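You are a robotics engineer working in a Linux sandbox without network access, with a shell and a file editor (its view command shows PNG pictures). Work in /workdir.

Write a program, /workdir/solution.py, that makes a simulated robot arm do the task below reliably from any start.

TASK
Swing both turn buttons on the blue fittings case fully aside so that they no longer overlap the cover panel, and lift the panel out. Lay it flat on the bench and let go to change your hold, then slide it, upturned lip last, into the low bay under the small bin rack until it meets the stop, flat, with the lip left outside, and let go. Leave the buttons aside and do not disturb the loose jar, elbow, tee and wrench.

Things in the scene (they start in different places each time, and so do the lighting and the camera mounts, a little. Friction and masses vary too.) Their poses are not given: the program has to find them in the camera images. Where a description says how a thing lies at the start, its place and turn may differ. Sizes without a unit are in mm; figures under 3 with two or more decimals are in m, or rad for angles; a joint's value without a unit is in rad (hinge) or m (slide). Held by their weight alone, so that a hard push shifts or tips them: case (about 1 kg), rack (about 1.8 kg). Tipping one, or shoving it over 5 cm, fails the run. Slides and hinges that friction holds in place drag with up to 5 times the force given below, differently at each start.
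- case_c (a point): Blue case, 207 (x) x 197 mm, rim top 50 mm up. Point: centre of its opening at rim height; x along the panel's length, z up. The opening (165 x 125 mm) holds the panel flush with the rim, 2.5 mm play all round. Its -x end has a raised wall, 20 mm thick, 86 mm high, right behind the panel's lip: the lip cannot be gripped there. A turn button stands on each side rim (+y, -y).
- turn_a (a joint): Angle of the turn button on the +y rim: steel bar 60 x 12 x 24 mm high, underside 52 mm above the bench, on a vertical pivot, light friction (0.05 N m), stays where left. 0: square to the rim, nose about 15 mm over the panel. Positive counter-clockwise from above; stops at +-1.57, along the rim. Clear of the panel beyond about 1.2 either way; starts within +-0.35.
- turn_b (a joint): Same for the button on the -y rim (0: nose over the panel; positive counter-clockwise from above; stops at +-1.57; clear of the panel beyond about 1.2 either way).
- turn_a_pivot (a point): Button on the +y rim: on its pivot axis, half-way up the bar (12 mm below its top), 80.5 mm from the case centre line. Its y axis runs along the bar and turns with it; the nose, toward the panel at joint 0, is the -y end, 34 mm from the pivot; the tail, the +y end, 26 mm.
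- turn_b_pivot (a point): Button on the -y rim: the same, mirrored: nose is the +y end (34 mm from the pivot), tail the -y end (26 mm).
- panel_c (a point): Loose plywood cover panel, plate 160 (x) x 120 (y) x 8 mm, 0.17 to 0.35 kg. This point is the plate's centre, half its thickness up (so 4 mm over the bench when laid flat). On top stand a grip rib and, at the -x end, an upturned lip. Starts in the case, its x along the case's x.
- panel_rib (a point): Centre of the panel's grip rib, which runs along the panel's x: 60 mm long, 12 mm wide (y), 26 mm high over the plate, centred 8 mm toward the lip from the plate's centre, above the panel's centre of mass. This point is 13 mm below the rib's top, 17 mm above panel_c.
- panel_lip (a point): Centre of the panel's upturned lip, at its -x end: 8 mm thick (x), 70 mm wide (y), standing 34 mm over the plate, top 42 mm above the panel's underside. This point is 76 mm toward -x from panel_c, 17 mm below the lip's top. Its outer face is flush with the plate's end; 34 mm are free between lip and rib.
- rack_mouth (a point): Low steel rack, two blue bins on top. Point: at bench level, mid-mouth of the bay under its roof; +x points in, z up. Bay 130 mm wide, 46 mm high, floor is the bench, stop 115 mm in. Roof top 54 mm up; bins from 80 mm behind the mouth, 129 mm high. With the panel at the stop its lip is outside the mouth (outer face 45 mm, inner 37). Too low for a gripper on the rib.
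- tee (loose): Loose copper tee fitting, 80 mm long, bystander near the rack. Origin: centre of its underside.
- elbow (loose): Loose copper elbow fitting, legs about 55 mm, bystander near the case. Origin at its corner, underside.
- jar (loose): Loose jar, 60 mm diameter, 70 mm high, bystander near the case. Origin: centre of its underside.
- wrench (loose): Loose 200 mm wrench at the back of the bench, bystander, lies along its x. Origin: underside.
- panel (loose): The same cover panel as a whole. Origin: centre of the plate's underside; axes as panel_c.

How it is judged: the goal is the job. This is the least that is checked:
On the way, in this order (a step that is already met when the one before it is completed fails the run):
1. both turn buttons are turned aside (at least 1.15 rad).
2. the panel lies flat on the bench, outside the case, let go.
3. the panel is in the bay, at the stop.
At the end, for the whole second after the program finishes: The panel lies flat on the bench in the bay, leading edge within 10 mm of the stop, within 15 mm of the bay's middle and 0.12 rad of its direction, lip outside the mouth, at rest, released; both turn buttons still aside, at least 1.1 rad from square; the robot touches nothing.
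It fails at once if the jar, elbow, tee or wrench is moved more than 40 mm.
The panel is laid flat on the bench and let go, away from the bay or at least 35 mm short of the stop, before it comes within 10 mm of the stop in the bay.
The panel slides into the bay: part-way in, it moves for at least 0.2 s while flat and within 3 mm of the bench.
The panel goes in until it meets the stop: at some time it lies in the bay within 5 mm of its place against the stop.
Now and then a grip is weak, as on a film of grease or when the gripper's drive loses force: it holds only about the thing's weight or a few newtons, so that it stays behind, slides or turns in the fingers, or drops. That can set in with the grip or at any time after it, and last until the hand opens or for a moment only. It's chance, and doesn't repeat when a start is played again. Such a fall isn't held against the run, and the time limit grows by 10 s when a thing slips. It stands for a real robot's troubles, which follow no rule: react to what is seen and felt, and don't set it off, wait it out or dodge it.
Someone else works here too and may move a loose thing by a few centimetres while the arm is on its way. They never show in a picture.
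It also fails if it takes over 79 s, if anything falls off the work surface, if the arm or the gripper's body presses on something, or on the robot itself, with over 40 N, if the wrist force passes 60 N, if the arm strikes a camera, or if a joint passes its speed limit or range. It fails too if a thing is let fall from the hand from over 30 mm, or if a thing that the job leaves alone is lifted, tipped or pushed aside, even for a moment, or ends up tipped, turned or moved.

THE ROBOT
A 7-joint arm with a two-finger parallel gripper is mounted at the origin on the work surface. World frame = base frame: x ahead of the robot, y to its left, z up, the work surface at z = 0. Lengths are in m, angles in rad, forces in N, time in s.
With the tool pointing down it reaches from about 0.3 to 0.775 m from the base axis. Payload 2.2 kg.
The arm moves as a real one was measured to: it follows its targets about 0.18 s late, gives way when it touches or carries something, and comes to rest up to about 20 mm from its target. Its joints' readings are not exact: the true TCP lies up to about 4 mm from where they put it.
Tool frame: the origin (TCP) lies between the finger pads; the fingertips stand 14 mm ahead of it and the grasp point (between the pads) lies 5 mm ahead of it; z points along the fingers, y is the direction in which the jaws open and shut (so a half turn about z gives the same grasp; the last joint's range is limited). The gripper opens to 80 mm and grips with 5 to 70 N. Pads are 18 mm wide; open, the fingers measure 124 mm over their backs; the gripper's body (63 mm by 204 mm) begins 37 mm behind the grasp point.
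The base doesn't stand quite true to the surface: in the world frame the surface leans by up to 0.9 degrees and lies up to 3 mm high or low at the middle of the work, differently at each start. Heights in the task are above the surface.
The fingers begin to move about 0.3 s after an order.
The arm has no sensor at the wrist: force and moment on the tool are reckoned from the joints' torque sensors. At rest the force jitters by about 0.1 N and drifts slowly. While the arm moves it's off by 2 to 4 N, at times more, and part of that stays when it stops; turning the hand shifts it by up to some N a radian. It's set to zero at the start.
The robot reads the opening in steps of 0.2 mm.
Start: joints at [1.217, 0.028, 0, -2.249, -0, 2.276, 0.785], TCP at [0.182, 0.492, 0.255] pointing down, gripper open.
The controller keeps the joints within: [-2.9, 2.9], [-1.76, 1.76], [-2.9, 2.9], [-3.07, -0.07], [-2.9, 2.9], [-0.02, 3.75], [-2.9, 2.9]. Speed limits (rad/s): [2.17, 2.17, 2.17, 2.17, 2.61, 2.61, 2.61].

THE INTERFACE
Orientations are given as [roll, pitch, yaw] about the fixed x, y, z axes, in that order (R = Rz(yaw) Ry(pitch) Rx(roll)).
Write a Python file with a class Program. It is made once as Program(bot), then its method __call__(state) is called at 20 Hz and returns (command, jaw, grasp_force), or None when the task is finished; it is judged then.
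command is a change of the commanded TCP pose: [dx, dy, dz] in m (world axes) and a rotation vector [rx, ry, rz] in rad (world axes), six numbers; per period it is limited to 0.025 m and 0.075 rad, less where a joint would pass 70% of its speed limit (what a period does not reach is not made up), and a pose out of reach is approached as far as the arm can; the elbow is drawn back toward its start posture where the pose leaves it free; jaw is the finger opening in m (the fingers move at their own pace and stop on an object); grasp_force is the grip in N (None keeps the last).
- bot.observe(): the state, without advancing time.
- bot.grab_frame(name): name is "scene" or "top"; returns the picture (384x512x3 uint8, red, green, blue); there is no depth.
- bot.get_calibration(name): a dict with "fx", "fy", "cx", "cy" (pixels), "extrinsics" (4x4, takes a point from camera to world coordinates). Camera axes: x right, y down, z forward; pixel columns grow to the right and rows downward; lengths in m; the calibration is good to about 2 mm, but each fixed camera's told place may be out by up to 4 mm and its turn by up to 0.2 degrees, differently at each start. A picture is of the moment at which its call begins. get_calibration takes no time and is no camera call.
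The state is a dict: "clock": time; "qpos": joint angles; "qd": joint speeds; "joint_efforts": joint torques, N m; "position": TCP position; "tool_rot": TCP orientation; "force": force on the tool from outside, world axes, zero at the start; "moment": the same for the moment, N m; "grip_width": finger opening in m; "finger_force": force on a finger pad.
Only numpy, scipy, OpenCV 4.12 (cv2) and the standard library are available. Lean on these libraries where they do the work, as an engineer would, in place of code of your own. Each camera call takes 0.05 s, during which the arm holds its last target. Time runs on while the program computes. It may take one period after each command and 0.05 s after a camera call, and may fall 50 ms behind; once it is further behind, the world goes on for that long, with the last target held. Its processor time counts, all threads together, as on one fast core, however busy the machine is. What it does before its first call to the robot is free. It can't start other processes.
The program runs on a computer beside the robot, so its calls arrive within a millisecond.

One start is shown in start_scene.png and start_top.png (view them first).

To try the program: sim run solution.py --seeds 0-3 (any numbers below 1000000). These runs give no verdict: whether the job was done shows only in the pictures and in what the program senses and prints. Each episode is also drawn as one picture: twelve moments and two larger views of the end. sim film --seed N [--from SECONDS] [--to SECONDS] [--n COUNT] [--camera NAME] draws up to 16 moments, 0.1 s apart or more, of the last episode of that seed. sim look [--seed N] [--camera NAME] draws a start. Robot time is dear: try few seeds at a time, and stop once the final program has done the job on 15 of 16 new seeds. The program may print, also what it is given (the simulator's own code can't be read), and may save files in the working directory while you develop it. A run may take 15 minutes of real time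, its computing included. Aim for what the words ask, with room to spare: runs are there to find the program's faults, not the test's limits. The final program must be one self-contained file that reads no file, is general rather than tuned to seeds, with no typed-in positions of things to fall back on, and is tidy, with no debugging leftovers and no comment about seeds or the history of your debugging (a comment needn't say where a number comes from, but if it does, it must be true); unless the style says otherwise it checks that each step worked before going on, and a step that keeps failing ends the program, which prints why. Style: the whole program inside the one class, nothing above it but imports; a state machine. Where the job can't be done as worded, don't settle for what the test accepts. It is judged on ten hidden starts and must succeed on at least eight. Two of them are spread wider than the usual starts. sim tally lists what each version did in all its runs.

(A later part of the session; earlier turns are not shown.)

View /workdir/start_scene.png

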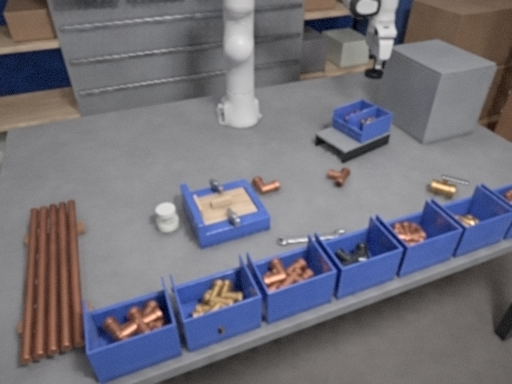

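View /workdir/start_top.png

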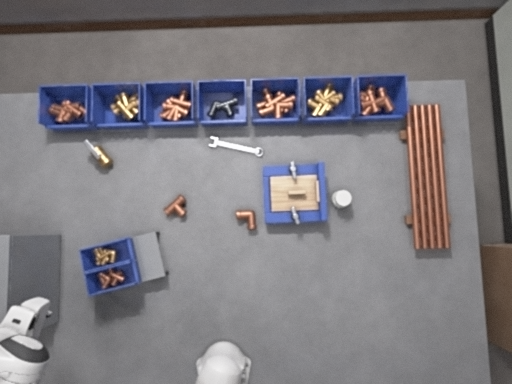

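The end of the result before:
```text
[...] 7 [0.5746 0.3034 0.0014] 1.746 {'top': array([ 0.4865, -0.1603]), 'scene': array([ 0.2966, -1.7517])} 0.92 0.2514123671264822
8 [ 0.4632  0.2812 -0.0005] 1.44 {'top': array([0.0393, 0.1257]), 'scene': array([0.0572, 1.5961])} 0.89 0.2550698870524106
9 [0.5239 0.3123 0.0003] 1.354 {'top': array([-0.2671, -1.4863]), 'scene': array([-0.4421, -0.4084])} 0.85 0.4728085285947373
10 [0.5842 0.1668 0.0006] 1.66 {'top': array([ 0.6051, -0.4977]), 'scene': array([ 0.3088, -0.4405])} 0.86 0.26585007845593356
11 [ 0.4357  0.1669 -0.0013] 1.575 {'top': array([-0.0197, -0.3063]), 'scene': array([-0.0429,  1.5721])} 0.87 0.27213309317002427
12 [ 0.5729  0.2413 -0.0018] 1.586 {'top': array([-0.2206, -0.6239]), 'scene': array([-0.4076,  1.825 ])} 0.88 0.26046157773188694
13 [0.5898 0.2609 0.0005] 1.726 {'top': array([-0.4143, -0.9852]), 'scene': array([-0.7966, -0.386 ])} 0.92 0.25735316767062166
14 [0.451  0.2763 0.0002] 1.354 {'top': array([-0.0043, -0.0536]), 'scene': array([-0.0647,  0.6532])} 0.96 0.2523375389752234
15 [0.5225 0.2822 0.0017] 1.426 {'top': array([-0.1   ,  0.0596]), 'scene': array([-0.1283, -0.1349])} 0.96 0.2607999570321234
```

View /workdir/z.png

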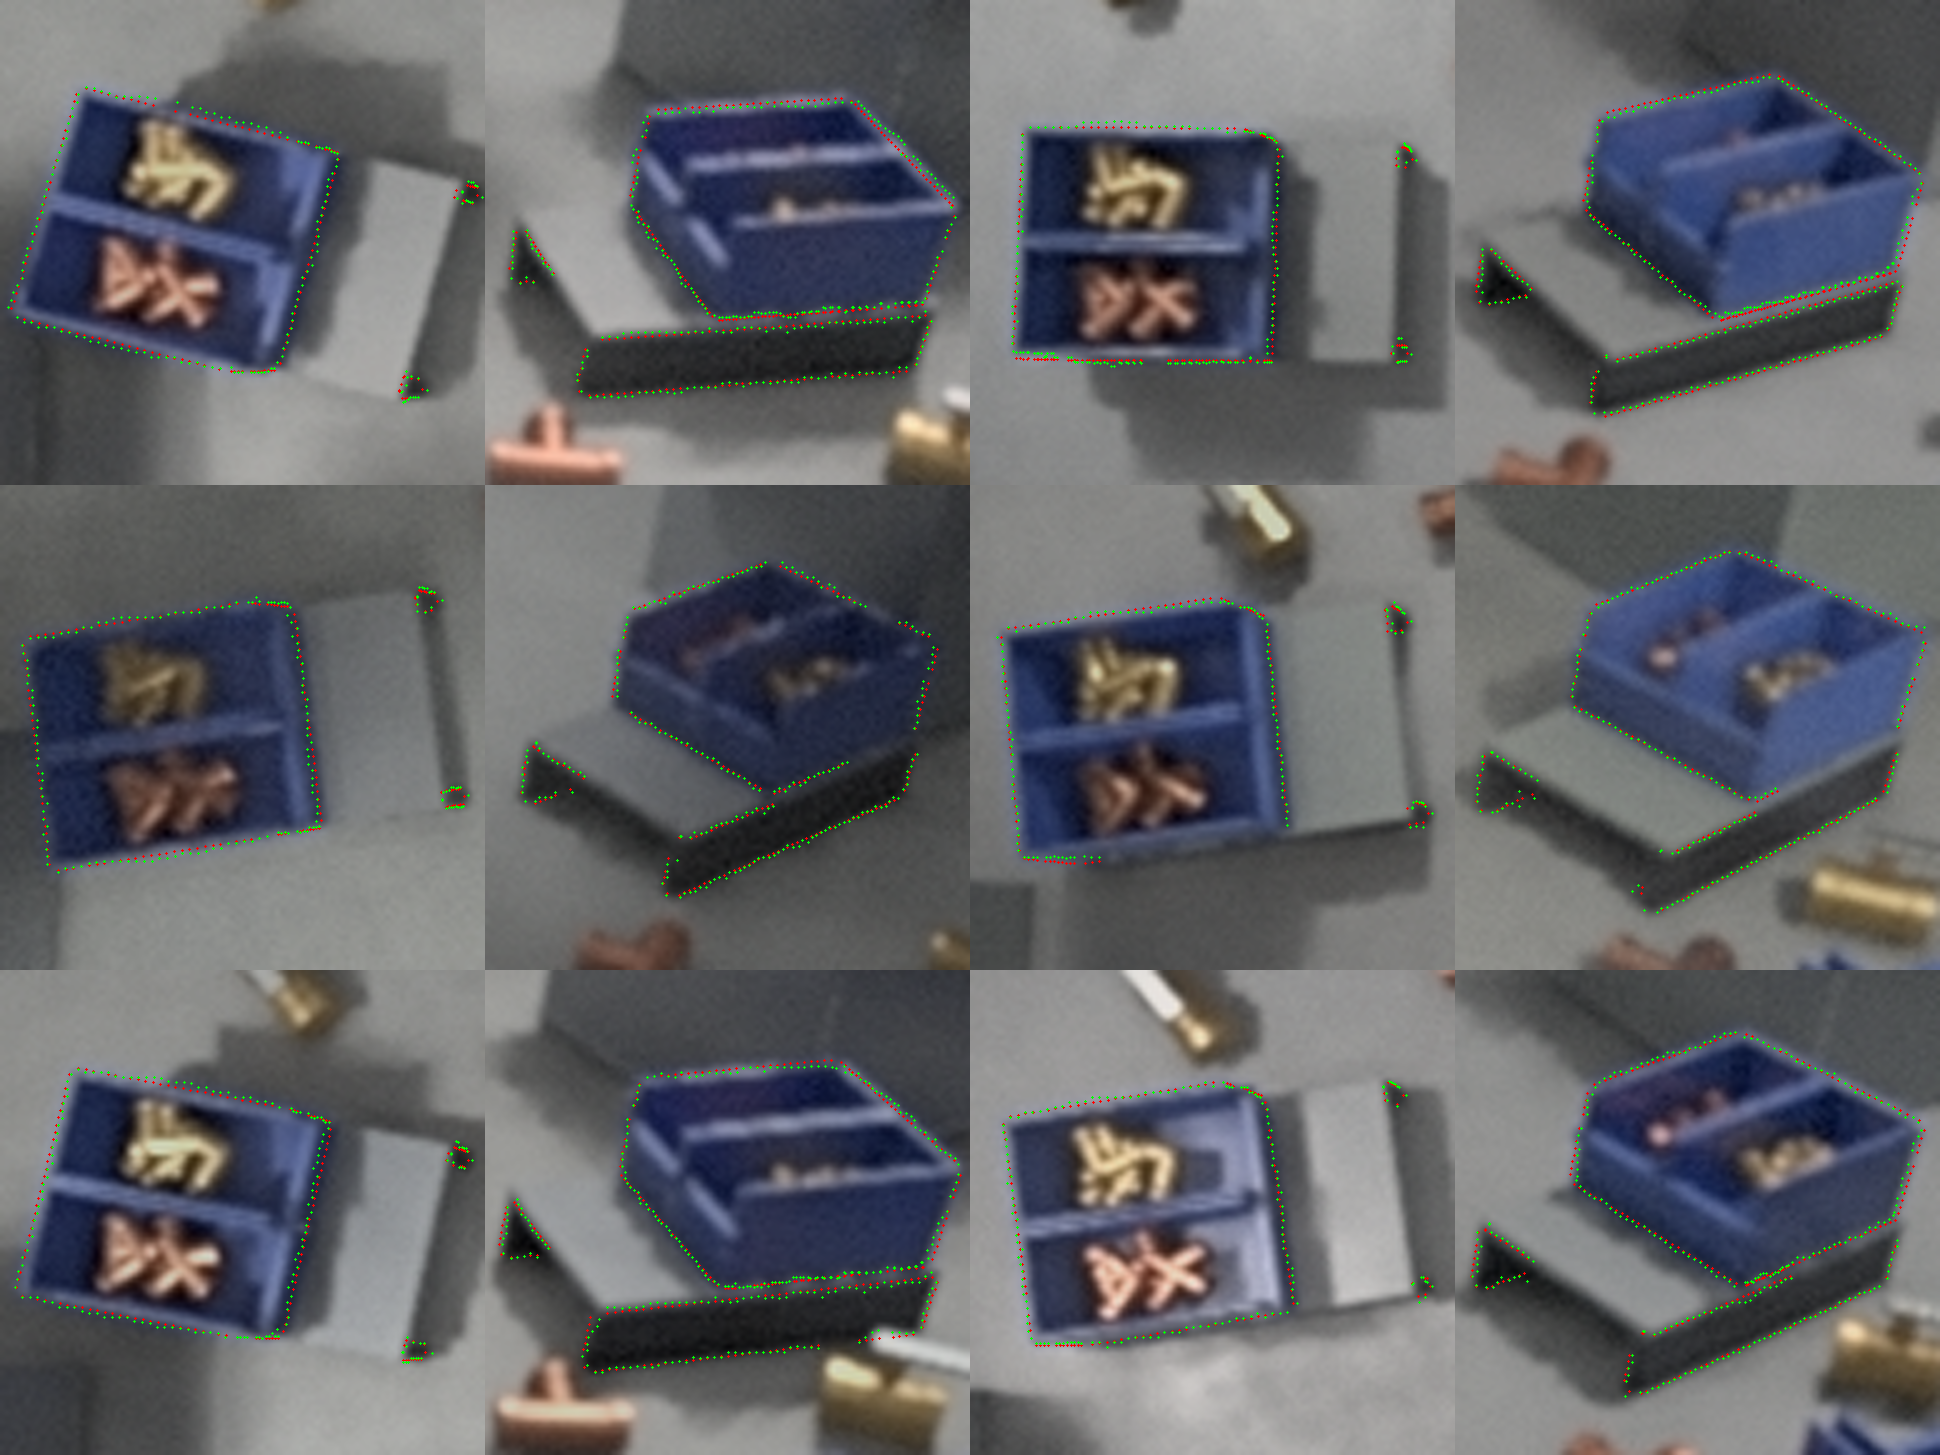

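```bash
cd /workdir; cat > probe.py <<'E'
import numpy as np, pickle
from scipy.spatial.transform import Rotation as R
class Program:
    def __init__(s,bot): s.bot=bot; s.g=s.run(); s.log=[]; s.c=np.array([.182,.492,.255,1.217]); s.jaw=.08
    def __call__(s,st):
        s.st=st; c=s.c.copy()
        s.log.append(np.r_[st['clock'],s.c,st['position'],st['tool_rot'],st['force'],st['moment'],st['grip_width'],st['finger_force'],st['qpos']])
        try: next(s.g)
        except StopIteration: np.save('probe.npy',s.log); return None
        d=s.c-c
        return [*d[:3],0,0,d[3]],s.jaw,30
    def mv(s,to,T,w=1.):
        a=s.c.copy();n=int(T*20)
        for i in range(n):
            u=(i+1)/n; s.c=a+(np.array(to)-a)*(3*u*u-2*u**3); yield
        for i in range(int(w*20)): yield
    def run(s):
        yield from s.mv([.45,0.05,.2,1.57],2)
        s.jaw=.02
        yield from s.mv([.45,0.05,.06,1.57],1)
        for d in ([.005,0,0,0],[-.005,0,0,0],[0,.005,0,0],[0,-.005,0,0]): yield from s.mv(s.c+d,.1,.7)
        yield from s.mv(s.c+[0,0,0,-1.57],1.8)
        yield from s.mv(s.c+[0,.1,0,0],2,.5)
        yield from s.mv(s.c+[0,-.1,0,0],1,.5)
        f=s.st['force'][2]
        while s.st['force'][2]-f<12 and s.c[2]>-.03: s.c[2]-=.001; yield
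        yield from s.mv(s.c,.1,.7)
        yield from s.mv(s.c+[0,0,.05,0],1.5,.5)
E
sim run probe.py --seeds 0; cat > pl.py <<'E'
import numpy as np
np.set_printoptions(precision=1,suppress=True,linewidth=200)
L=np.load('probe.npy')
for l in L[::3]:
    print('%.2f'%l[0],l[1:4]*1000,'e',(l[5:8]-l[1:4])*1000,'r',np.array([(l[8])%(2*np.pi)-np.pi,l[9],l[10]-l[4]])*1000,'F',l[11:14],l[14:17]*10,'%.1f %.1f'%(l[17]*1000,l[18]))
E
python3 pl.py; python3 -c "import matplotlib"
```

```text
seed 0: ran (21.45 s)
  peaks (forces smoothed over 0.04 s; joint_speed as a share of its limit): {'wrist_N': 8.83, 'joint_speed': 0.44}
seed 0 drawn, picture: /workdir/pics/film_17_0.png
1 run
0.00 [182. 492. 255.] e [-0.3 -0.  -2.9] r [ 0.   5.1 -0. ] F [0. 0. 0.] [-0. -0. -0.] 80.6 0.0
0.15 [186.3 484.9 254.1] e [-4.6  7.1 -2.1] r [ 0.   5.1 -5.7] F [0.  0.1 0. ] [ 0.  -0.1  0.1] 80.6 0.0
0.30 [198.3 465.1 251.7] e [-14.9  24.5  -1.4] r [ -0.1   9.1 -24.7] F [-1.7 -0.3  0.9] [-0.6  2.6  0.5] 80.6 0.0
0.45 [216.6 434.9 247.9] e [-23.   43.   -3.6] r [  0.1  17.1 -40.9] F [-2.4  0.5 -0.4] [0.3 3.4 0.7] 80.1 0.0
0.60 [239.9 396.5 243.1] e [-25.7  56.   -4.7] r [  2.7  21.9 -52.6] F [-1.6  1.6 -2.1] [ 1.9  1.6 -0.1] 79.9 0.0
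0.75 [266.8 352.1 237.6] e [-26.2  63.4  -3.3] r [  6.6  23.3 -62.4] F [-1.2  3.  -1.7] [ 4.6  0.9 -0.9] 79.9 0.0
0.90 [296.  304.  231.6] e [-26.4  66.2  -1.3] r [  7.4  23.2 -68.6] F [-1.4  2.4 -0.8] [ 3.8  1.5 -0.7] 79.9 0.0
1.05 [326.  254.4 225.4] e [-26.6  65.6  -0. ] r [  8.1  22.5 -71.7] F [-1.4  2.1 -0.9] [ 3.4  1.7 -0.6] 79.9 0.0
1.20 [355.7 205.6 219.4] e [-26.7  62.2   0.5] r [  9.8  20.3 -72.1] F [-1.3  2.5 -0.9] [ 3.9  1.9 -0.9] 79.9 0.0
1.35 [383.5 159.7 213.7] e [-26.5  56.9   0.6] r [ 12.   15.8 -70.1] F [-3.1  0.4  0.2] [0.9 5.4 0.3] 79.9 0.0
1.50 [408.1 119.1 208.6] e [-26.6  49.9   2.3] r [ 13.1   6.  -65.6] F [-2.4  2.5 -1.2] [ 4.   3.7 -0.9] 79.9 0.0
1.65 [428.3  85.9 204.5] e [-28.   40.5   3.9] r [  9.7  -7.1 -57.4] F [-0.7  2.2 -1.4] [ 3.2  0.6 -1.1] 79.9 0.0
1.80 [442.5  62.4 201.5] e [-26.9  28.1   2.8] r [  3.7  -7.2 -43.6] F [-2.5  0.9 -1.5] [ 1.4  3.7 -0.3] 79.9 0.0
1.95 [449.5  50.8 200.1] e [-20.3  14.6   1.1] r [  1.6  -2.9 -30. ] F [-2.1  2.1 -1.5] [ 3.3  3.3 -1. ] 79.9 0.0
2.10 [450.  50. 200.] e [-11.5   1.9  -1.4] r [  3.    1.5 -18.9] F [-3.5  1.9 -2.5] [ 3.1  5.3 -0.6] 79.9 0.0
2.25 [450.  50. 200.] e [-8.3 -1.3 -3.1] r [  5.    6.1 -15.3] F [-4.2  2.6 -2.5] [ 3.9  6.2 -0.9] 79.9 0.0
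2.40 [450.  50. 200.] e [-8.1  0.4 -3.3] r [  5.3   7.8 -12.8] F [-4.2  2.  -3. ] [ 2.5  5.9 -0.2] 79.9 0.0
2.55 [450.  50. 200.] e [-8.   1.2 -3. ] r [  4.6   8.1 -12.1] F [-3.9  1.4 -3.1] [1.7 5.3 0. ] 79.9 0.0
2.70 [450.  50. 200.] e [-7.9  0.9 -2.7] r [  4.    8.1 -12.2] F [-3.8  1.5 -3.3] [ 1.8  5.1 -0.2] 79.9 0.0
2.85 [450.  50. 200.] e [-7.9  0.6 -2.5] r [  3.8   8.3 -12.4] F [-3.8  1.5 -3.3] [ 1.9  5.1 -0.2] 79.9 0.0
3.00 [450.  50. 200.] e [-7.9  0.6 -2.6] r [  3.9   8.7 -12.4] F [-3.7  1.5 -3.3] [ 2.   4.8 -0.2] 79.9 0.0
3.15 [450.   50.  191.5] e [-7.9  0.7  5.8] r [  4.2   8.9 -12.4] F [-3.6  1.4 -3.2] [ 1.7  4.7 -0.2] 79.9 0.0
3.30 [450.   50.  169.8] e [-6.6  1.  24. ] r [  1.5   6.4 -12.8] F [-4.   1.4 -1. ] [ 1.9  6.1 -0.1] 79.9 0.0
3.45 [450.   50.  140.5] e [-3.9  1.5 38.8] r [ -2.6   3.1 -13. ] F [-4.8  0.9  1.2] [1.3 8.5 0.2] 69.2 0.0
3.60 [450.   50.  109.3] e [-3.1  2.1 42.8] r [ -3.3   1.9 -12.7] F [-4.6  1.  -0.1] [1.4 7.8 0.2] 54.3 0.0
3.75 [450.   50.   81.9] e [-3.7  2.3 37.6] r [ -1.1   3.9 -12. ] F [-3.8  1.5 -1.5] [ 2.1  6.4 -0.1] 39.3 0.0
3.90 [450.   50.   63.9] e [-6.7  1.7 24.4] r [  2.3   8.2 -10.9] F [-3.4  0.1 -0. ] [0.2 6.5 0.4] 24.3 0.0
4.05 [450.  50.  60.] e [-9.9  0.7  5.6] r [ 7.  13.2 -9.7] F [-4.6  2.3 -0.3] [ 3.9  8.  -0.6] 20.2 0.0
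4.20 [450.  50.  60.] e [-9.8  0.3 -3.8] r [11.  15.6 -9.4] F [-4.   2.2  0.1] [ 3.8  7.3 -0.6] 20.0 0.0
4.35 [450.  50.  60.] e [-7.8  0.6 -3.8] r [  9.2  12.8 -10.7] F [-4.3  1.4 -1. ] [ 2.2  6.9 -0.2] 20.0 0.0
4.50 [450.  50.  60.] e [-6.7  0.9 -3.5] r [  7.7  10.1 -11.9] F [-4.3  1.2 -1.2] [ 1.8  7.  -0.1] 20.0 0.0
4.65 [450.  50.  60.] e [-6.7  1.2 -3.6] r [  8.2   7.8 -12.8] F [-4.6  1.1 -1.2] [1.5 7.4 0.1] 20.0 0.0
4.80 [450.  50.  60.] e [-6.8  1.4 -3.7] r [  8.8   5.7 -13.7] F [-4.5  1.1 -1.1] [1.5 7.3 0.1] 20.0 0.0
4.95 [450.  50.  60.] e [-6.9  1.5 -3.9] r [  9.3   3.7 -14.6] F [-4.4  1.  -1.2] [1.4 7.1 0.1] 20.0 0.0
5.10 [455.  50.  60.] e [-11.8   1.6  -3.9] r [  9.6   2.3 -13.7] F [-4.8  0.9 -1.2] [1.2 7.6 0.2] 20.0 0.0
5.25 [455.  50.  60.] e [-9.2  1.6 -2.7] r [  5.3   1.1 -11.2] F [-5.3  0.4 -1.1] [0.3 8.6 0.6] 20.0 0.0
5.40 [455.  50.  60.] e [-7.   1.3 -1.8] r [ 1.8  0.3 -9. ] F [-5.1  1.1 -1.5] [1.2 8.2 0.2] 20.0 0.0
5.55 [455.  50.  60.] e [-6.8  1.1 -1.8] r [ 1.8 -0.1 -6.3] F [-5.1  0.9 -1.4] [1.1 8.2 0.4] 20.0 0.0
5.70 [455.  50.  60.] e [-6.8  1.1 -1.9] r [ 2.1 -0.3 -3.5] F [-5.2  0.8 -1.5] [0.7 8.2 0.3] 20.0 0.0
5.85 [452.5  50.   60. ] e [-4.4  1.  -1.9] r [ 2.5 -0.6 -0.9] F [-5.   1.  -1.5] [1.4 8.1 0.2] 20.0 0.0
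6.00 [450.  50.  60.] e [-1.9  0.9 -2. ] r [ 2.8 -0.8  1.7] F [-4.8  0.9 -1.4] [1.1 7.8 0.2] 20.0 0.0
6.15 [450.  50.  60.] e [-2.   1.2 -2.1] r [ 3.1 -1.2  4.4] F [-4.7  1.1 -1.6] [1.4 7.5 0.1] 20.0 0.0
6.30 [450.  50.  60.] e [-2.   1.1 -2.2] r [ 3.3 -1.4  6.8] F [-4.6  1.1 -1.7] [1.3 7.2 0.2] 20.0 0.0
6.45 [450.  50.  60.] e [-2.   0.9 -2.2] r [ 3.6 -1.6  8.8] F [-4.5  1.2 -1.4] [1.5 7.1 0.1] 20.0 0.0
6.60 [450.  50.  60.] e [-2.   0.8 -2.3] r [ 3.8 -1.7 10.5] F [-4.5  1.1 -1.3] [1.6 7.2 0.1] 20.0 0.0
6.75 [450.  55.  60.] e [-2.1 -3.9 -2.3] r [ 4.  -1.7 10.7] F [-4.5  0.9 -1.2] [ 1.3  7.3 -0.1] 20.0 0.0
6.90 [450.  55.  60.] e [-2.5 -0.7 -2.4] r [ 4.3 -2.  10.7] F [-4.5  0.8 -0.9] [0.8 7.2 0.3] 20.0 0.0
7.05 [450.  55.  60.] e [-2.7  1.  -2.5] r [ 4.5 -2.1 11.2] F [-4.6  0.3 -1.4] [0.1 7.4 0.6] 20.0 0.0
7.20 [450.  55.  60.] e [-2.8  1.1 -2.5] r [ 4.6 -1.9 11.4] F [-4.6  0.6 -1.3] [0.6 7.2 0.4] 20.0 0.0
7.35 [450.  55.  60.] e [-2.7  0.8 -2.5] r [ 4.7 -1.7 11.2] F [-4.4  0.6 -1.4] [0.5 7.1 0.4] 20.0 0.0
7.50 [450.  50.  60.] e [-2.7  5.6 -2.6] r [ 4.8 -1.7 11.1] F [-4.3  0.8 -1.4] [0.9 6.7 0.2] 20.0 0.0
7.65 [450.  50.  60.] e [-2.4  3.3 -2.6] r [ 4.9 -1.5  8.2] F [-3.6  2.1 -1.7] [ 3.   5.5 -0.5] 20.0 0.0
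7.80 [450.  50.  60.] e [-2.1  0.7 -2.6] r [ 4.9 -1.   5.4] F [-3.2  3.1 -1.9] [ 4.7  4.8 -1.1] 20.0 0.0
7.95 [450.  50.  60.] e [-2.1  0.4 -2.6] r [ 5.  -1.2  6.1] F [-3.2  3.  -1.8] [ 4.5  4.7 -1. ] 20.0 0.0
8.10 [450.  50.  60.] e [-2.2  0.9 -2.7] r [ 5.1 -1.6  8. ] F [-2.9  2.9 -1.7] [ 4.3  4.3 -0.8] 20.0 0.0
8.25 [450.  50.  60.] e [-2.2  1.  -2.7] r [ 5.2 -1.7 13. ] F [-3.   2.6 -1.4] [ 3.9  4.6 -0.9] 20.0 0.0
8.40 [450.  50.  60.] e [-2.2  0.8 -2.7] r [ 5.3 -1.8 58.3] F [-3.3  2.6 -1.3] [ 4.3  5.3 -0.6] 20.0 0.0
8.55 [450.  50.  60.] e [-2.2  0.8 -2.7] r [  5.4  -1.6 119.2] F [-2.7  2.9 -1.2] [ 4.6  4.2 -0.8] 20.0 0.0
8.70 [450.  50.  60.] e [-2.2  0.7 -2.7] r [  5.5  -1.1 175.2] F [-2.7  2.3 -0.9] [ 3.5  4.3 -0.3] 20.0 0.0
8.85 [450.  50.  60.] e [-2.  -0.4 -2.5] r [  4.2   2.1 219.4] F [-1.5  2.5 -0.9] [ 3.9  2.4 -0.5] 20.0 0.0
9.00 [450.  50.  60.] e [-1.8 -0.5 -2.2] r [  2.5   2.6 247.6] F [-1.2  0.4 -0.3] [0.6 2.2 0.4] 20.0 0.0
9.15 [450.  50.  60.] e [-1.6  0.3 -1.7] r [  0.6   1.9 262. ] F [ 0.1 -0.1 -1. ] [-0.5 -0.3  0.1] 20.0 0.0
9.30 [450.  50.  60.] e [-1.4  0.8 -1.1] r [ -1.2   0.4 262.4] F [ 2.  -1.3  0.1] [-2.1 -3.1 -0.6] 20.0 0.0
9.45 [450.  50.  60.] e [-1.4  0.8 -0.9] r [ -2.4  -1.  249. ] F [ 2.7 -2.1 -1.4] [-4.2 -4.5 -0.8] 20.0 0.0
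9.60 [450.  50.  60.] e [-1.5  0.6 -1. ] r [ -3.1  -2.  222.1] F [ 3.8 -4.1 -1.3] [-7.3 -6.2 -1.7] 20.0 0.0
9.75 [450.  50.  60.] e [-1.6  0.5 -1.1] r [ -3.5  -2.9 181.6] F [ 4.8 -6.3 -1.4] [-11.1  -8.1  -2.4] 20.0 0.0
9.90 [450.  50.  60.] e [-1.7  0.3 -1.1] r [ -3.8  -3.7 127.5] F [ 5.2 -6.7  0.4] [-11.   -8.8  -3.2] 20.0 0.0
10.05 [450.  50.  60.] e [-1.7  0.2 -1.2] r [-3.9 -4.  63.3] F [ 4.5 -7.   0.2] [-11.7  -7.7  -3. ] 20.0 0.0
10.20 [450.  50.  60.] e [-1.7  0.2 -1.2] r [-3.8 -4.1 32. ] F [ 5.4 -6.9  0.3] [-11.3  -9.1  -3.5] 20.0 0.0
10.35 [450.  50.  60.] e [-1.7  0.2 -1.2] r [-3.7 -4.1 21.9] F [ 5.5 -7.3  0.4] [-11.9  -9.4  -3.5] 20.0 0.0
10.50 [450.  50.  60.] e [-1.8  0.3 -1.3] r [-3.  -3.9 17. ] F [ 5.6 -6.9  0.4] [-11.5  -9.4  -3.6] 20.0 0.0
10.65 [450.  50.  60.] e [-2.   0.7 -1.6] r [-0.7 -2.9 13.5] F [ 5.8 -7.2  0.7] [-11.8  -9.8  -3.7] 20.0 0.0
10.80 [450.  50.  60.] e [-2.2  0.5 -2. ] r [-0.2 -1.6 12.4] F [ 5.8 -7.   1. ] [-11.2  -9.9  -3.6] 20.0 0.0
10.95 [450.  50.  60.] e [-2.3  0.4 -2.3] r [-0.3 -0.4 12. ] F [ 5.8 -6.8  1.1] [-10.8  -9.9  -3.6] 20.0 0.0
11.10 [450.   50.7  60. ] e [-2.5 -0.4 -2.6] r [-0.4  0.7 11.8] F [ 5.8 -7.   1. ] [-11.1 -10.   -3.5] 20.0 0.0
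11.25 [450.   54.3  60. ] e [-2.6 -3.5 -2.9] r [-0.5  1.7 11.6] F [ 5.5 -7.3  0.7] [-11.8  -9.5  -3.5] 20.0 0.0
11.40 [450.   60.4  60. ] e [-3.1 -7.  -3.2] r [-0.6  2.7 11.4] F [ 5.1 -7.9  0.3] [-12.9  -8.8  -3.3] 20.0 0.0
11.55 [450.   68.5  60. ] e [-3.9 -9.5 -3.5] r [-0.4  3.8 11.3] F [ 5.4 -7.5 -0.4] [-12.8  -9.2  -3.4] 20.0 0.0
11.70 [450.   78.2  60. ] e [ -5.1 -12.1  -3.8] r [ 0.4  5.1 10.9] F [ 5.8 -7.6 -0.3] [-12.7  -9.8  -3.6] 20.0 0.0
11.85 [450.   88.8  60. ] e [ -5.8 -14.8  -3.8] r [ 1.7  5.1 10. ] F [ 6.3 -8.  -1.2] [-13.9 -10.7  -4. ] 20.0 0.0
12.00 [450. 100.  60.] e [ -5.7 -16.3  -3.1] r [2.8 2.8 9.4] F [ 7.  -8.  -1.7] [-14.3 -11.8  -4.3] 20.0 0.0
12.15 [450.  111.2  60. ] e [ -5.7 -16.1  -2.1] r [ 3.9 -0.5  9.5] F [ 7.2 -7.8 -1.4] [-13.9 -12.   -4.4] 20.0 0.0
12.30 [450.  121.8  60. ] e [ -5.9 -15.2  -1.1] r [ 5.1 -4.1  9.8] F [ 5.2 -6.4 -1.4] [-11.7  -8.5  -3.3] 20.0 0.0
12.45 [450.  131.5  60. ] e [ -5.9 -14.1  -0.4] r [ 6.1 -7.3 10. ] F [ 5.  -6.5 -1. ] [-11.5  -8.3  -3.2] 20.0 0.0
12.60 [450.  139.6  60. ] e [ -5.8 -12.5  -0.5] r [ 6.8 -9.6 10.1] F [ 6.5 -6.2 -0.5] [-10.8 -10.7  -4.1] 20.0 0.0
12.75 [450.  145.7  60. ] e [ -5.5 -10.3  -0.8] r [  7.3 -11.4  10.1] F [ 6.1 -6.  -0.3] [-10.3 -10.2  -3.8] 20.0 0.0
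12.90 [450.  149.3  60. ] e [-5.3 -7.4 -1.1] r [  7.7 -12.4  10.2] F [ 6.7 -6.6 -0.5] [-11.5 -11.1  -4.2] 20.0 0.0
13.05 [450. 150.  60.] e [-5.1 -4.2 -1.3] r [  7.9 -12.3  10.2] F [ 7.1 -7.2 -0.2] [-12.3 -11.9  -4.6] 20.0 0.0
13.20 [450. 150.  60.] e [-5.  -2.9 -1.4] r [  7.5 -12.4  10.3] F [ 7.  -7.2  0.1] [-12.1 -11.6  -4.5] 20.0 0.0
13.35 [450. 150.  60.] e [-5.  -2.6 -1.5] r [  6.7 -12.6  10.5] F [ 6.7 -7.5  0.1] [-12.6 -11.1  -4.3] 20.0 0.0
13.50 [450. 150.  60.] e [-5.1 -2.2 -1.5] r [  6.1 -12.7  10.8] F [ 6.4 -7.2  0.1] [-12.  -10.6  -4. ] 20.0 0.0
13.65 [450.  143.9  60. ] e [-5.3  4.3 -1.5] r [  5.6 -12.8  11.3] F [ 6.4 -7.3 -0.1] [-12.6 -10.7  -4.3] 20.0 0.0
13.80 [450.  128.4  60. ] e [-4.5 17.4 -1.5] r [  4.9 -12.8   7.9] F [ 6.6 -5.1 -0. ] [ -9.  -11.2  -4.1] 20.0 0.0
13.95 [450.  107.5  60. ] e [-1.3 27.5 -1.8] r [  2.7 -12.8  -9.1] F [ 3.8 -3.4  0.2] [-5.8 -6.4 -2.5] 20.0 0.0
14.10 [450.   85.2  60. ] e [ 1.6 30.2 -3.1] r [  0.4  -8.7 -19.1] F [ 4.9 -3.7  0.2] [-6.4 -8.2 -3. ] 20.0 0.0
14.25 [450.   65.6  60. ] e [ 2.6 26.2 -5.3] r [ -1.8  -1.  -21.9] F [ 5.1 -4.3  0. ] [-7.  -8.6 -2.9] 20.0 0.0
14.40 [450.   52.8  60. ] e [ 2.8 17.7 -7.1] r [ -3.2   5.4 -23.1] F [ 5.7 -6.4 -0.2] [-10.3  -9.6  -3.4] 20.0 0.0
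14.55 [450.  50.  60.] e [ 2.7  5.8 -8.1] r [ -3.6   9.2 -24.1] F [ 4.8 -6.7 -0.6] [-11.   -8.2  -2.8] 20.0 0.0
14.70 [450.  50.  60.] e [ 2.6  0.7 -8.5] r [ -3.9  10.5 -24.9] F [ 5.4 -6.2 -1.6] [-10.7  -9.2  -3.2] 20.0 0.0
14.85 [450.  50.  60.] e [ 2.4  1.6 -8.5] r [ -3.9  10.7 -21.8] F [ 5.6 -6.6 -1.5] [-11.7  -9.6  -3.4] 20.0 0.0
15.00 [450.  50.  60.] e [ 2.3  2.5 -8.5] r [ -3.7  10.8 -18.7] F [ 5.6 -7.  -1.6] [-12.4  -9.6  -3.3] 20.0 0.0
15.15 [450.  50.  57.] e [ 2.2  2.8 -5.6] r [ -3.7  11.  -16.7] F [ 5.4 -7.3 -1.2] [-12.9  -9.2  -3.3] 20.0 0.0
15.30 [450.  50.  54.] e [ 1.7  2.7 -2.9] r [ -3.2  11.2 -16.1] F [ 5.9 -7.5 -1. ] [-13.   -9.9  -3.6] 20.0 0.0
15.45 [450.  50.  51.] e [ 0.9  2.4 -0.4] r [ -2.6  10.2 -15.7] F [ 5.9 -7.3 -1.1] [-12.9 -10.   -3.5] 20.0 0.0
15.60 [450.  50.  48.] e [0.1 2.3 2. ] r [ -1.9   9.  -15.2] F [ 6.  -7.7 -1. ] [-13.3 -10.3  -3.7] 20.0 0.0
15.75 [450.  50.  45.] e [-0.4  2.3  3.4] r [ -1.6   8.1 -14.5] F [ 6.8 -7.2 -0.6] [-12.3 -11.4  -4.1] 20.0 0.0
15.90 [450.  50.  42.] e [-1.   2.1  3.6] r [ -1.8   7.9 -13.8] F [ 5.7 -6.5 -0.4] [-11.1  -9.8  -3.4] 20.0 0.0
16.05 [450.  50.  39.] e [-1.8  2.   3.3] r [ -2.1   8.1 -13. ] F [ 5.7 -6.1 -0.2] [-10.1  -9.7  -3.3] 20.0 0.0
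16.20 [450.  50.  36.] e [-2.5  1.8  3.2] r [ -2.4   8.1 -12.3] F [ 5.8 -6.1 -0.2] [-10.2  -9.9  -3.4] 20.0 0.0
16.35 [450.  50.  33.] e [-3.2  1.7  3.3] r [ -2.6   8.1 -11.5] F [ 4.6 -6.1  0.8] [-9.8 -8.  -2.9] 20.0 0.0
16.50 [450.  50.  30.] e [-3.9  1.5  3.5] r [ -2.8   8.  -10.8] F [ 5.8 -5.7  0.1] [-9.5 -9.9 -3.3] 20.0 0.0
16.65 [450.  50.  27.] e [-4.6  1.4  3.6] r [ -3.    7.9 -10.1] F [ 5.6 -5.2 -0.1] [-8.7 -9.6 -3.2] 20.0 0.0
16.80 [450.  50.  24.] e [-5.3  1.2  3.8] r [-3.2  7.9 -9.3] F [ 5.6 -5.4 -0.8] [-9.3 -9.5 -3.3] 20.0 0.0
16.95 [450.  50.  21.] e [-6.1  1.   3.9] r [-3.5  7.9 -8.6] F [ 6.  -6.3 -0.7] [-10.8 -10.3  -3.4] 20.0 0.0
17.10 [450.  50.  18.] e [-6.9  0.9  4.1] r [-3.7  7.9 -7.8] F [ 6.3 -5.9  0.3] [ -9.8 -10.7  -3.5] 20.0 0.0
17.25 [450.  50.  15.] e [-7.7  0.7  4.3] r [-4.   7.9 -7.1] F [ 5.6 -6.2  0.1] [-10.4  -9.8  -3.5] 20.0 0.0
17.40 [450.  50.  13.] e [-7.7  0.7  4.7] r [-3.9  7.2 -6.2] F [ 2.9 -7.2  5.8] [-11.2  -3.5  -2.7] 20.0 3.1
17.55 [450.  50.  13.] e [-7.7  0.7  4.7] r [-3.7  7.3 -5.4] F [ 3.2 -7.5  5.1] [-11.7  -4.   -2.8] 20.0 2.8
17.70 [450.  50.  13.] e [-7.7  0.7  4.7] r [-3.5  7.3 -4.7] F [ 3.2 -7.3  4.8] [-11.5  -4.1  -2.8] 20.0 2.7
17.85 [450.  50.  13.] e [-7.7  0.7  4.7] r [-3.5  7.2 -3.9] F [ 3.2 -7.1  4.6] [-11.3  -4.1  -2.7] 20.0 2.7
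18.00 [450.  50.  13.] e [-7.7  0.7  4.7] r [-3.4  7.2 -3.2] F [ 3.4 -7.1  4.6] [-11.1  -4.6  -2.8] 20.0 2.6
18.15 [450.  50.  13.] e [-7.7  0.7  4.7] r [-3.3  7.1 -2.5] F [ 3.6 -7.   4.4] [-10.8  -5.   -3. ] 20.0 2.5
18.30 [450.   50.   14.4] e [-7.7  0.7  3.3] r [-3.3  7.1 -1.8] F [ 3.8 -7.1  4.2] [-11.2  -5.3  -3.1] 20.0 2.4
18.45 [450.   50.   18.2] e [-7.7  0.7 -0.5] r [-3.3  7.1 -1.1] F [ 3.7 -7.2  4. ] [-11.4  -5.4  -3.1] 20.0 2.3
18.60 [450.   50.   23.8] e [-7.6  0.7 -6.1] r [-3.4  7.  -0.1] F [ 3.3 -7.3  3.9] [-11.6  -4.5  -2.9] 20.0 2.2
18.75 [450.   50.   30.6] e [ -7.3   0.7 -12.7] r [-3.6  6.3  0.9] F [ 4.9 -7.  -1.1] [-12.3  -8.5  -3.2] 20.0 0.0
18.90 [450.  50.  38.] e [ -4.7   0.9 -18. ] r [-2.9  0.4  1.5] F [ 5.8 -7.6 -2.4] [-13.6  -9.4  -3.6] 20.0 0.0
19.05 [450.   50.   45.4] e [ -1.8   1.3 -20. ] r [-1.7 -7.1  2.3] F [ 6.5 -8.1 -3. ] [-14.9 -10.6  -4.2] 20.0 0.0
19.20 [450.   50.   52.2] e [  0.4   1.8 -19.4] r [-0.5 -8.4  3.1] F [ 5.7 -6.3 -2.7] [-11.8  -9.3  -3.4] 20.0 0.0
19.35 [450.   50.   57.8] e [  2.4   2.1 -17.3] r [ 0.6 -8.8  3.8] F [ 5.  -6.7 -3.5] [-12.9  -7.8  -3.3] 20.0 0.0
19.50 [450.   50.   61.6] e [  3.9   2.3 -14.8] r [ 1.4 -9.1  4.3] F [ 5.7 -6.2 -3. ] [-11.7  -9.2  -3.6] 20.0 0.0
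19.65 [450.  50.  63.] e [  4.9   2.4 -11.8] r [ 1.9 -9.2  4.7] F [ 6.5 -5.1 -1.7] [ -9.4 -10.4  -3.7] 20.0 0.0
19.80 [450.  50.  63.] e [ 5.   2.3 -9.7] r [ 2.  -9.5  5. ] F [ 6.5 -5.2 -1.6] [ -9.6 -10.6  -3.7] 20.0 0.0
19.95 [450.  50.  63.] e [ 4.6  2.1 -9.5] r [ 1.9 -9.2  5.3] F [ 6.4 -5.3 -1.5] [ -9.6 -10.5  -3.8] 20.0 0.0
20.10 [450.  50.  63.] e [ 4.3  2.  -9.6] r [ 1.6 -8.7  5.5] F [ 6.6 -4.9 -1.2] [ -8.8 -10.9  -3.8] 20.0 0.0
Traceback (most recent call last):
  File "<string>", line 1, in <module>
    import matplotlib
ModuleNotFoundError: No module named 'matplotlib'
```

```bash
cd /workdir; cat > kin.py <<'E'
import numpy as np,cv2
from scipy.spatial.transform import Rotation as R
DH=[(0,.333,0),(0,0,-1),(0,.316,1),(.0825,0,1),(-.0825,.384,-1),(0,0,1),(.088,0,1)]
def fk(q,tcp=.2104):
    T=np.eye(4);o=[];z=[]
    for (a,d,al),t in zip(DH,q):
        A=np.eye(4);A[:3,:3]=R.from_euler('XZ',[al*np.pi/2,t]).as_matrix();A[:3,3]=[a,0,0]+A[:3,2]*d
        T=T@A;o.append(T[:3,3]);z.append(T[:3,2])
    p=T[:3,3]+tcp*T[:3,2]
    return p,np.vstack([np.cross(z,p-np.array(o)).T,np.array(z).T])
def plot(t,rows,fn,W=1800,H=190,marks=()):
    im=np.full((H*len(rows),W,3),255,np.uint8);cols=[(0,0,220),(0,150,0),(220,0,0),(0,0,0),(200,0,200)]
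    X=lambda a:(np.asarray(a)-t[0])/(t[-1]-t[0])*W
    for k,(name,ys,lim) in enumerate(rows):
        s=im[k*H:(k+1)*H]
        for a in range(int(t[0])+1,int(t[-1])+1): cv2.line(s,(int(X(a)),0),(int(X(a)),H),(230,)*3);cv2.putText(s,str(a),(int(X(a)),H-3),0,.35,(90,)*3)
        for y in(0,H//4,H//2,3*H//4):cv2.line(s,(0,y),(W,y),(200*(y>0),)*3)
        for y,c in zip(ys,cols):cv2.polylines(s,[np.c_[X(t),H/2-np.clip(y/lim,-1,1)*H/2].astype(np.int32)],False,c,1,cv2.LINE_AA)
        cv2.putText(s,f'{name} +-{lim}',(3,14),0,.5,(0,0,0))
    cv2.imwrite(fn,im)
if __name__=='__main__':
    L=np.load('probe.npy');E=[]
    print(fk(L[0,19:])[0]-L[0,5:8],fk(L[200,19:])[0]-L[200,5:8])
    for l in L:
        J=fk(l[19:])[1];e=np.r_[l[1:4]-l[5:8],(R.from_euler('xyz',[np.pi,0,l[4]])*R.from_euler('xyz',l[8:11]).inv()).as_rotvec()]
        E.append(np.linalg.pinv(J)@e)
    E=np.array(E);v=np.gradient(L[:,19:],axis=0)/.05
    plot(L[:,0],[(f'j{j+1} e-.18v, v*.18, q',[E[:,j]-.18*v[:,j],v[:,j]*.18,(L[:,19+j]-L[150,19+j])/5],.03) for j in range(7)],'z.png')
E
python3 kin.py
```

View /workdir/z.png

```text
[-8.46662084e-06 -2.28784837e-05 -4.79993801e-03] [ 2.03380908e-05 -1.72128558e-05 -4.79992605e-03]
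```

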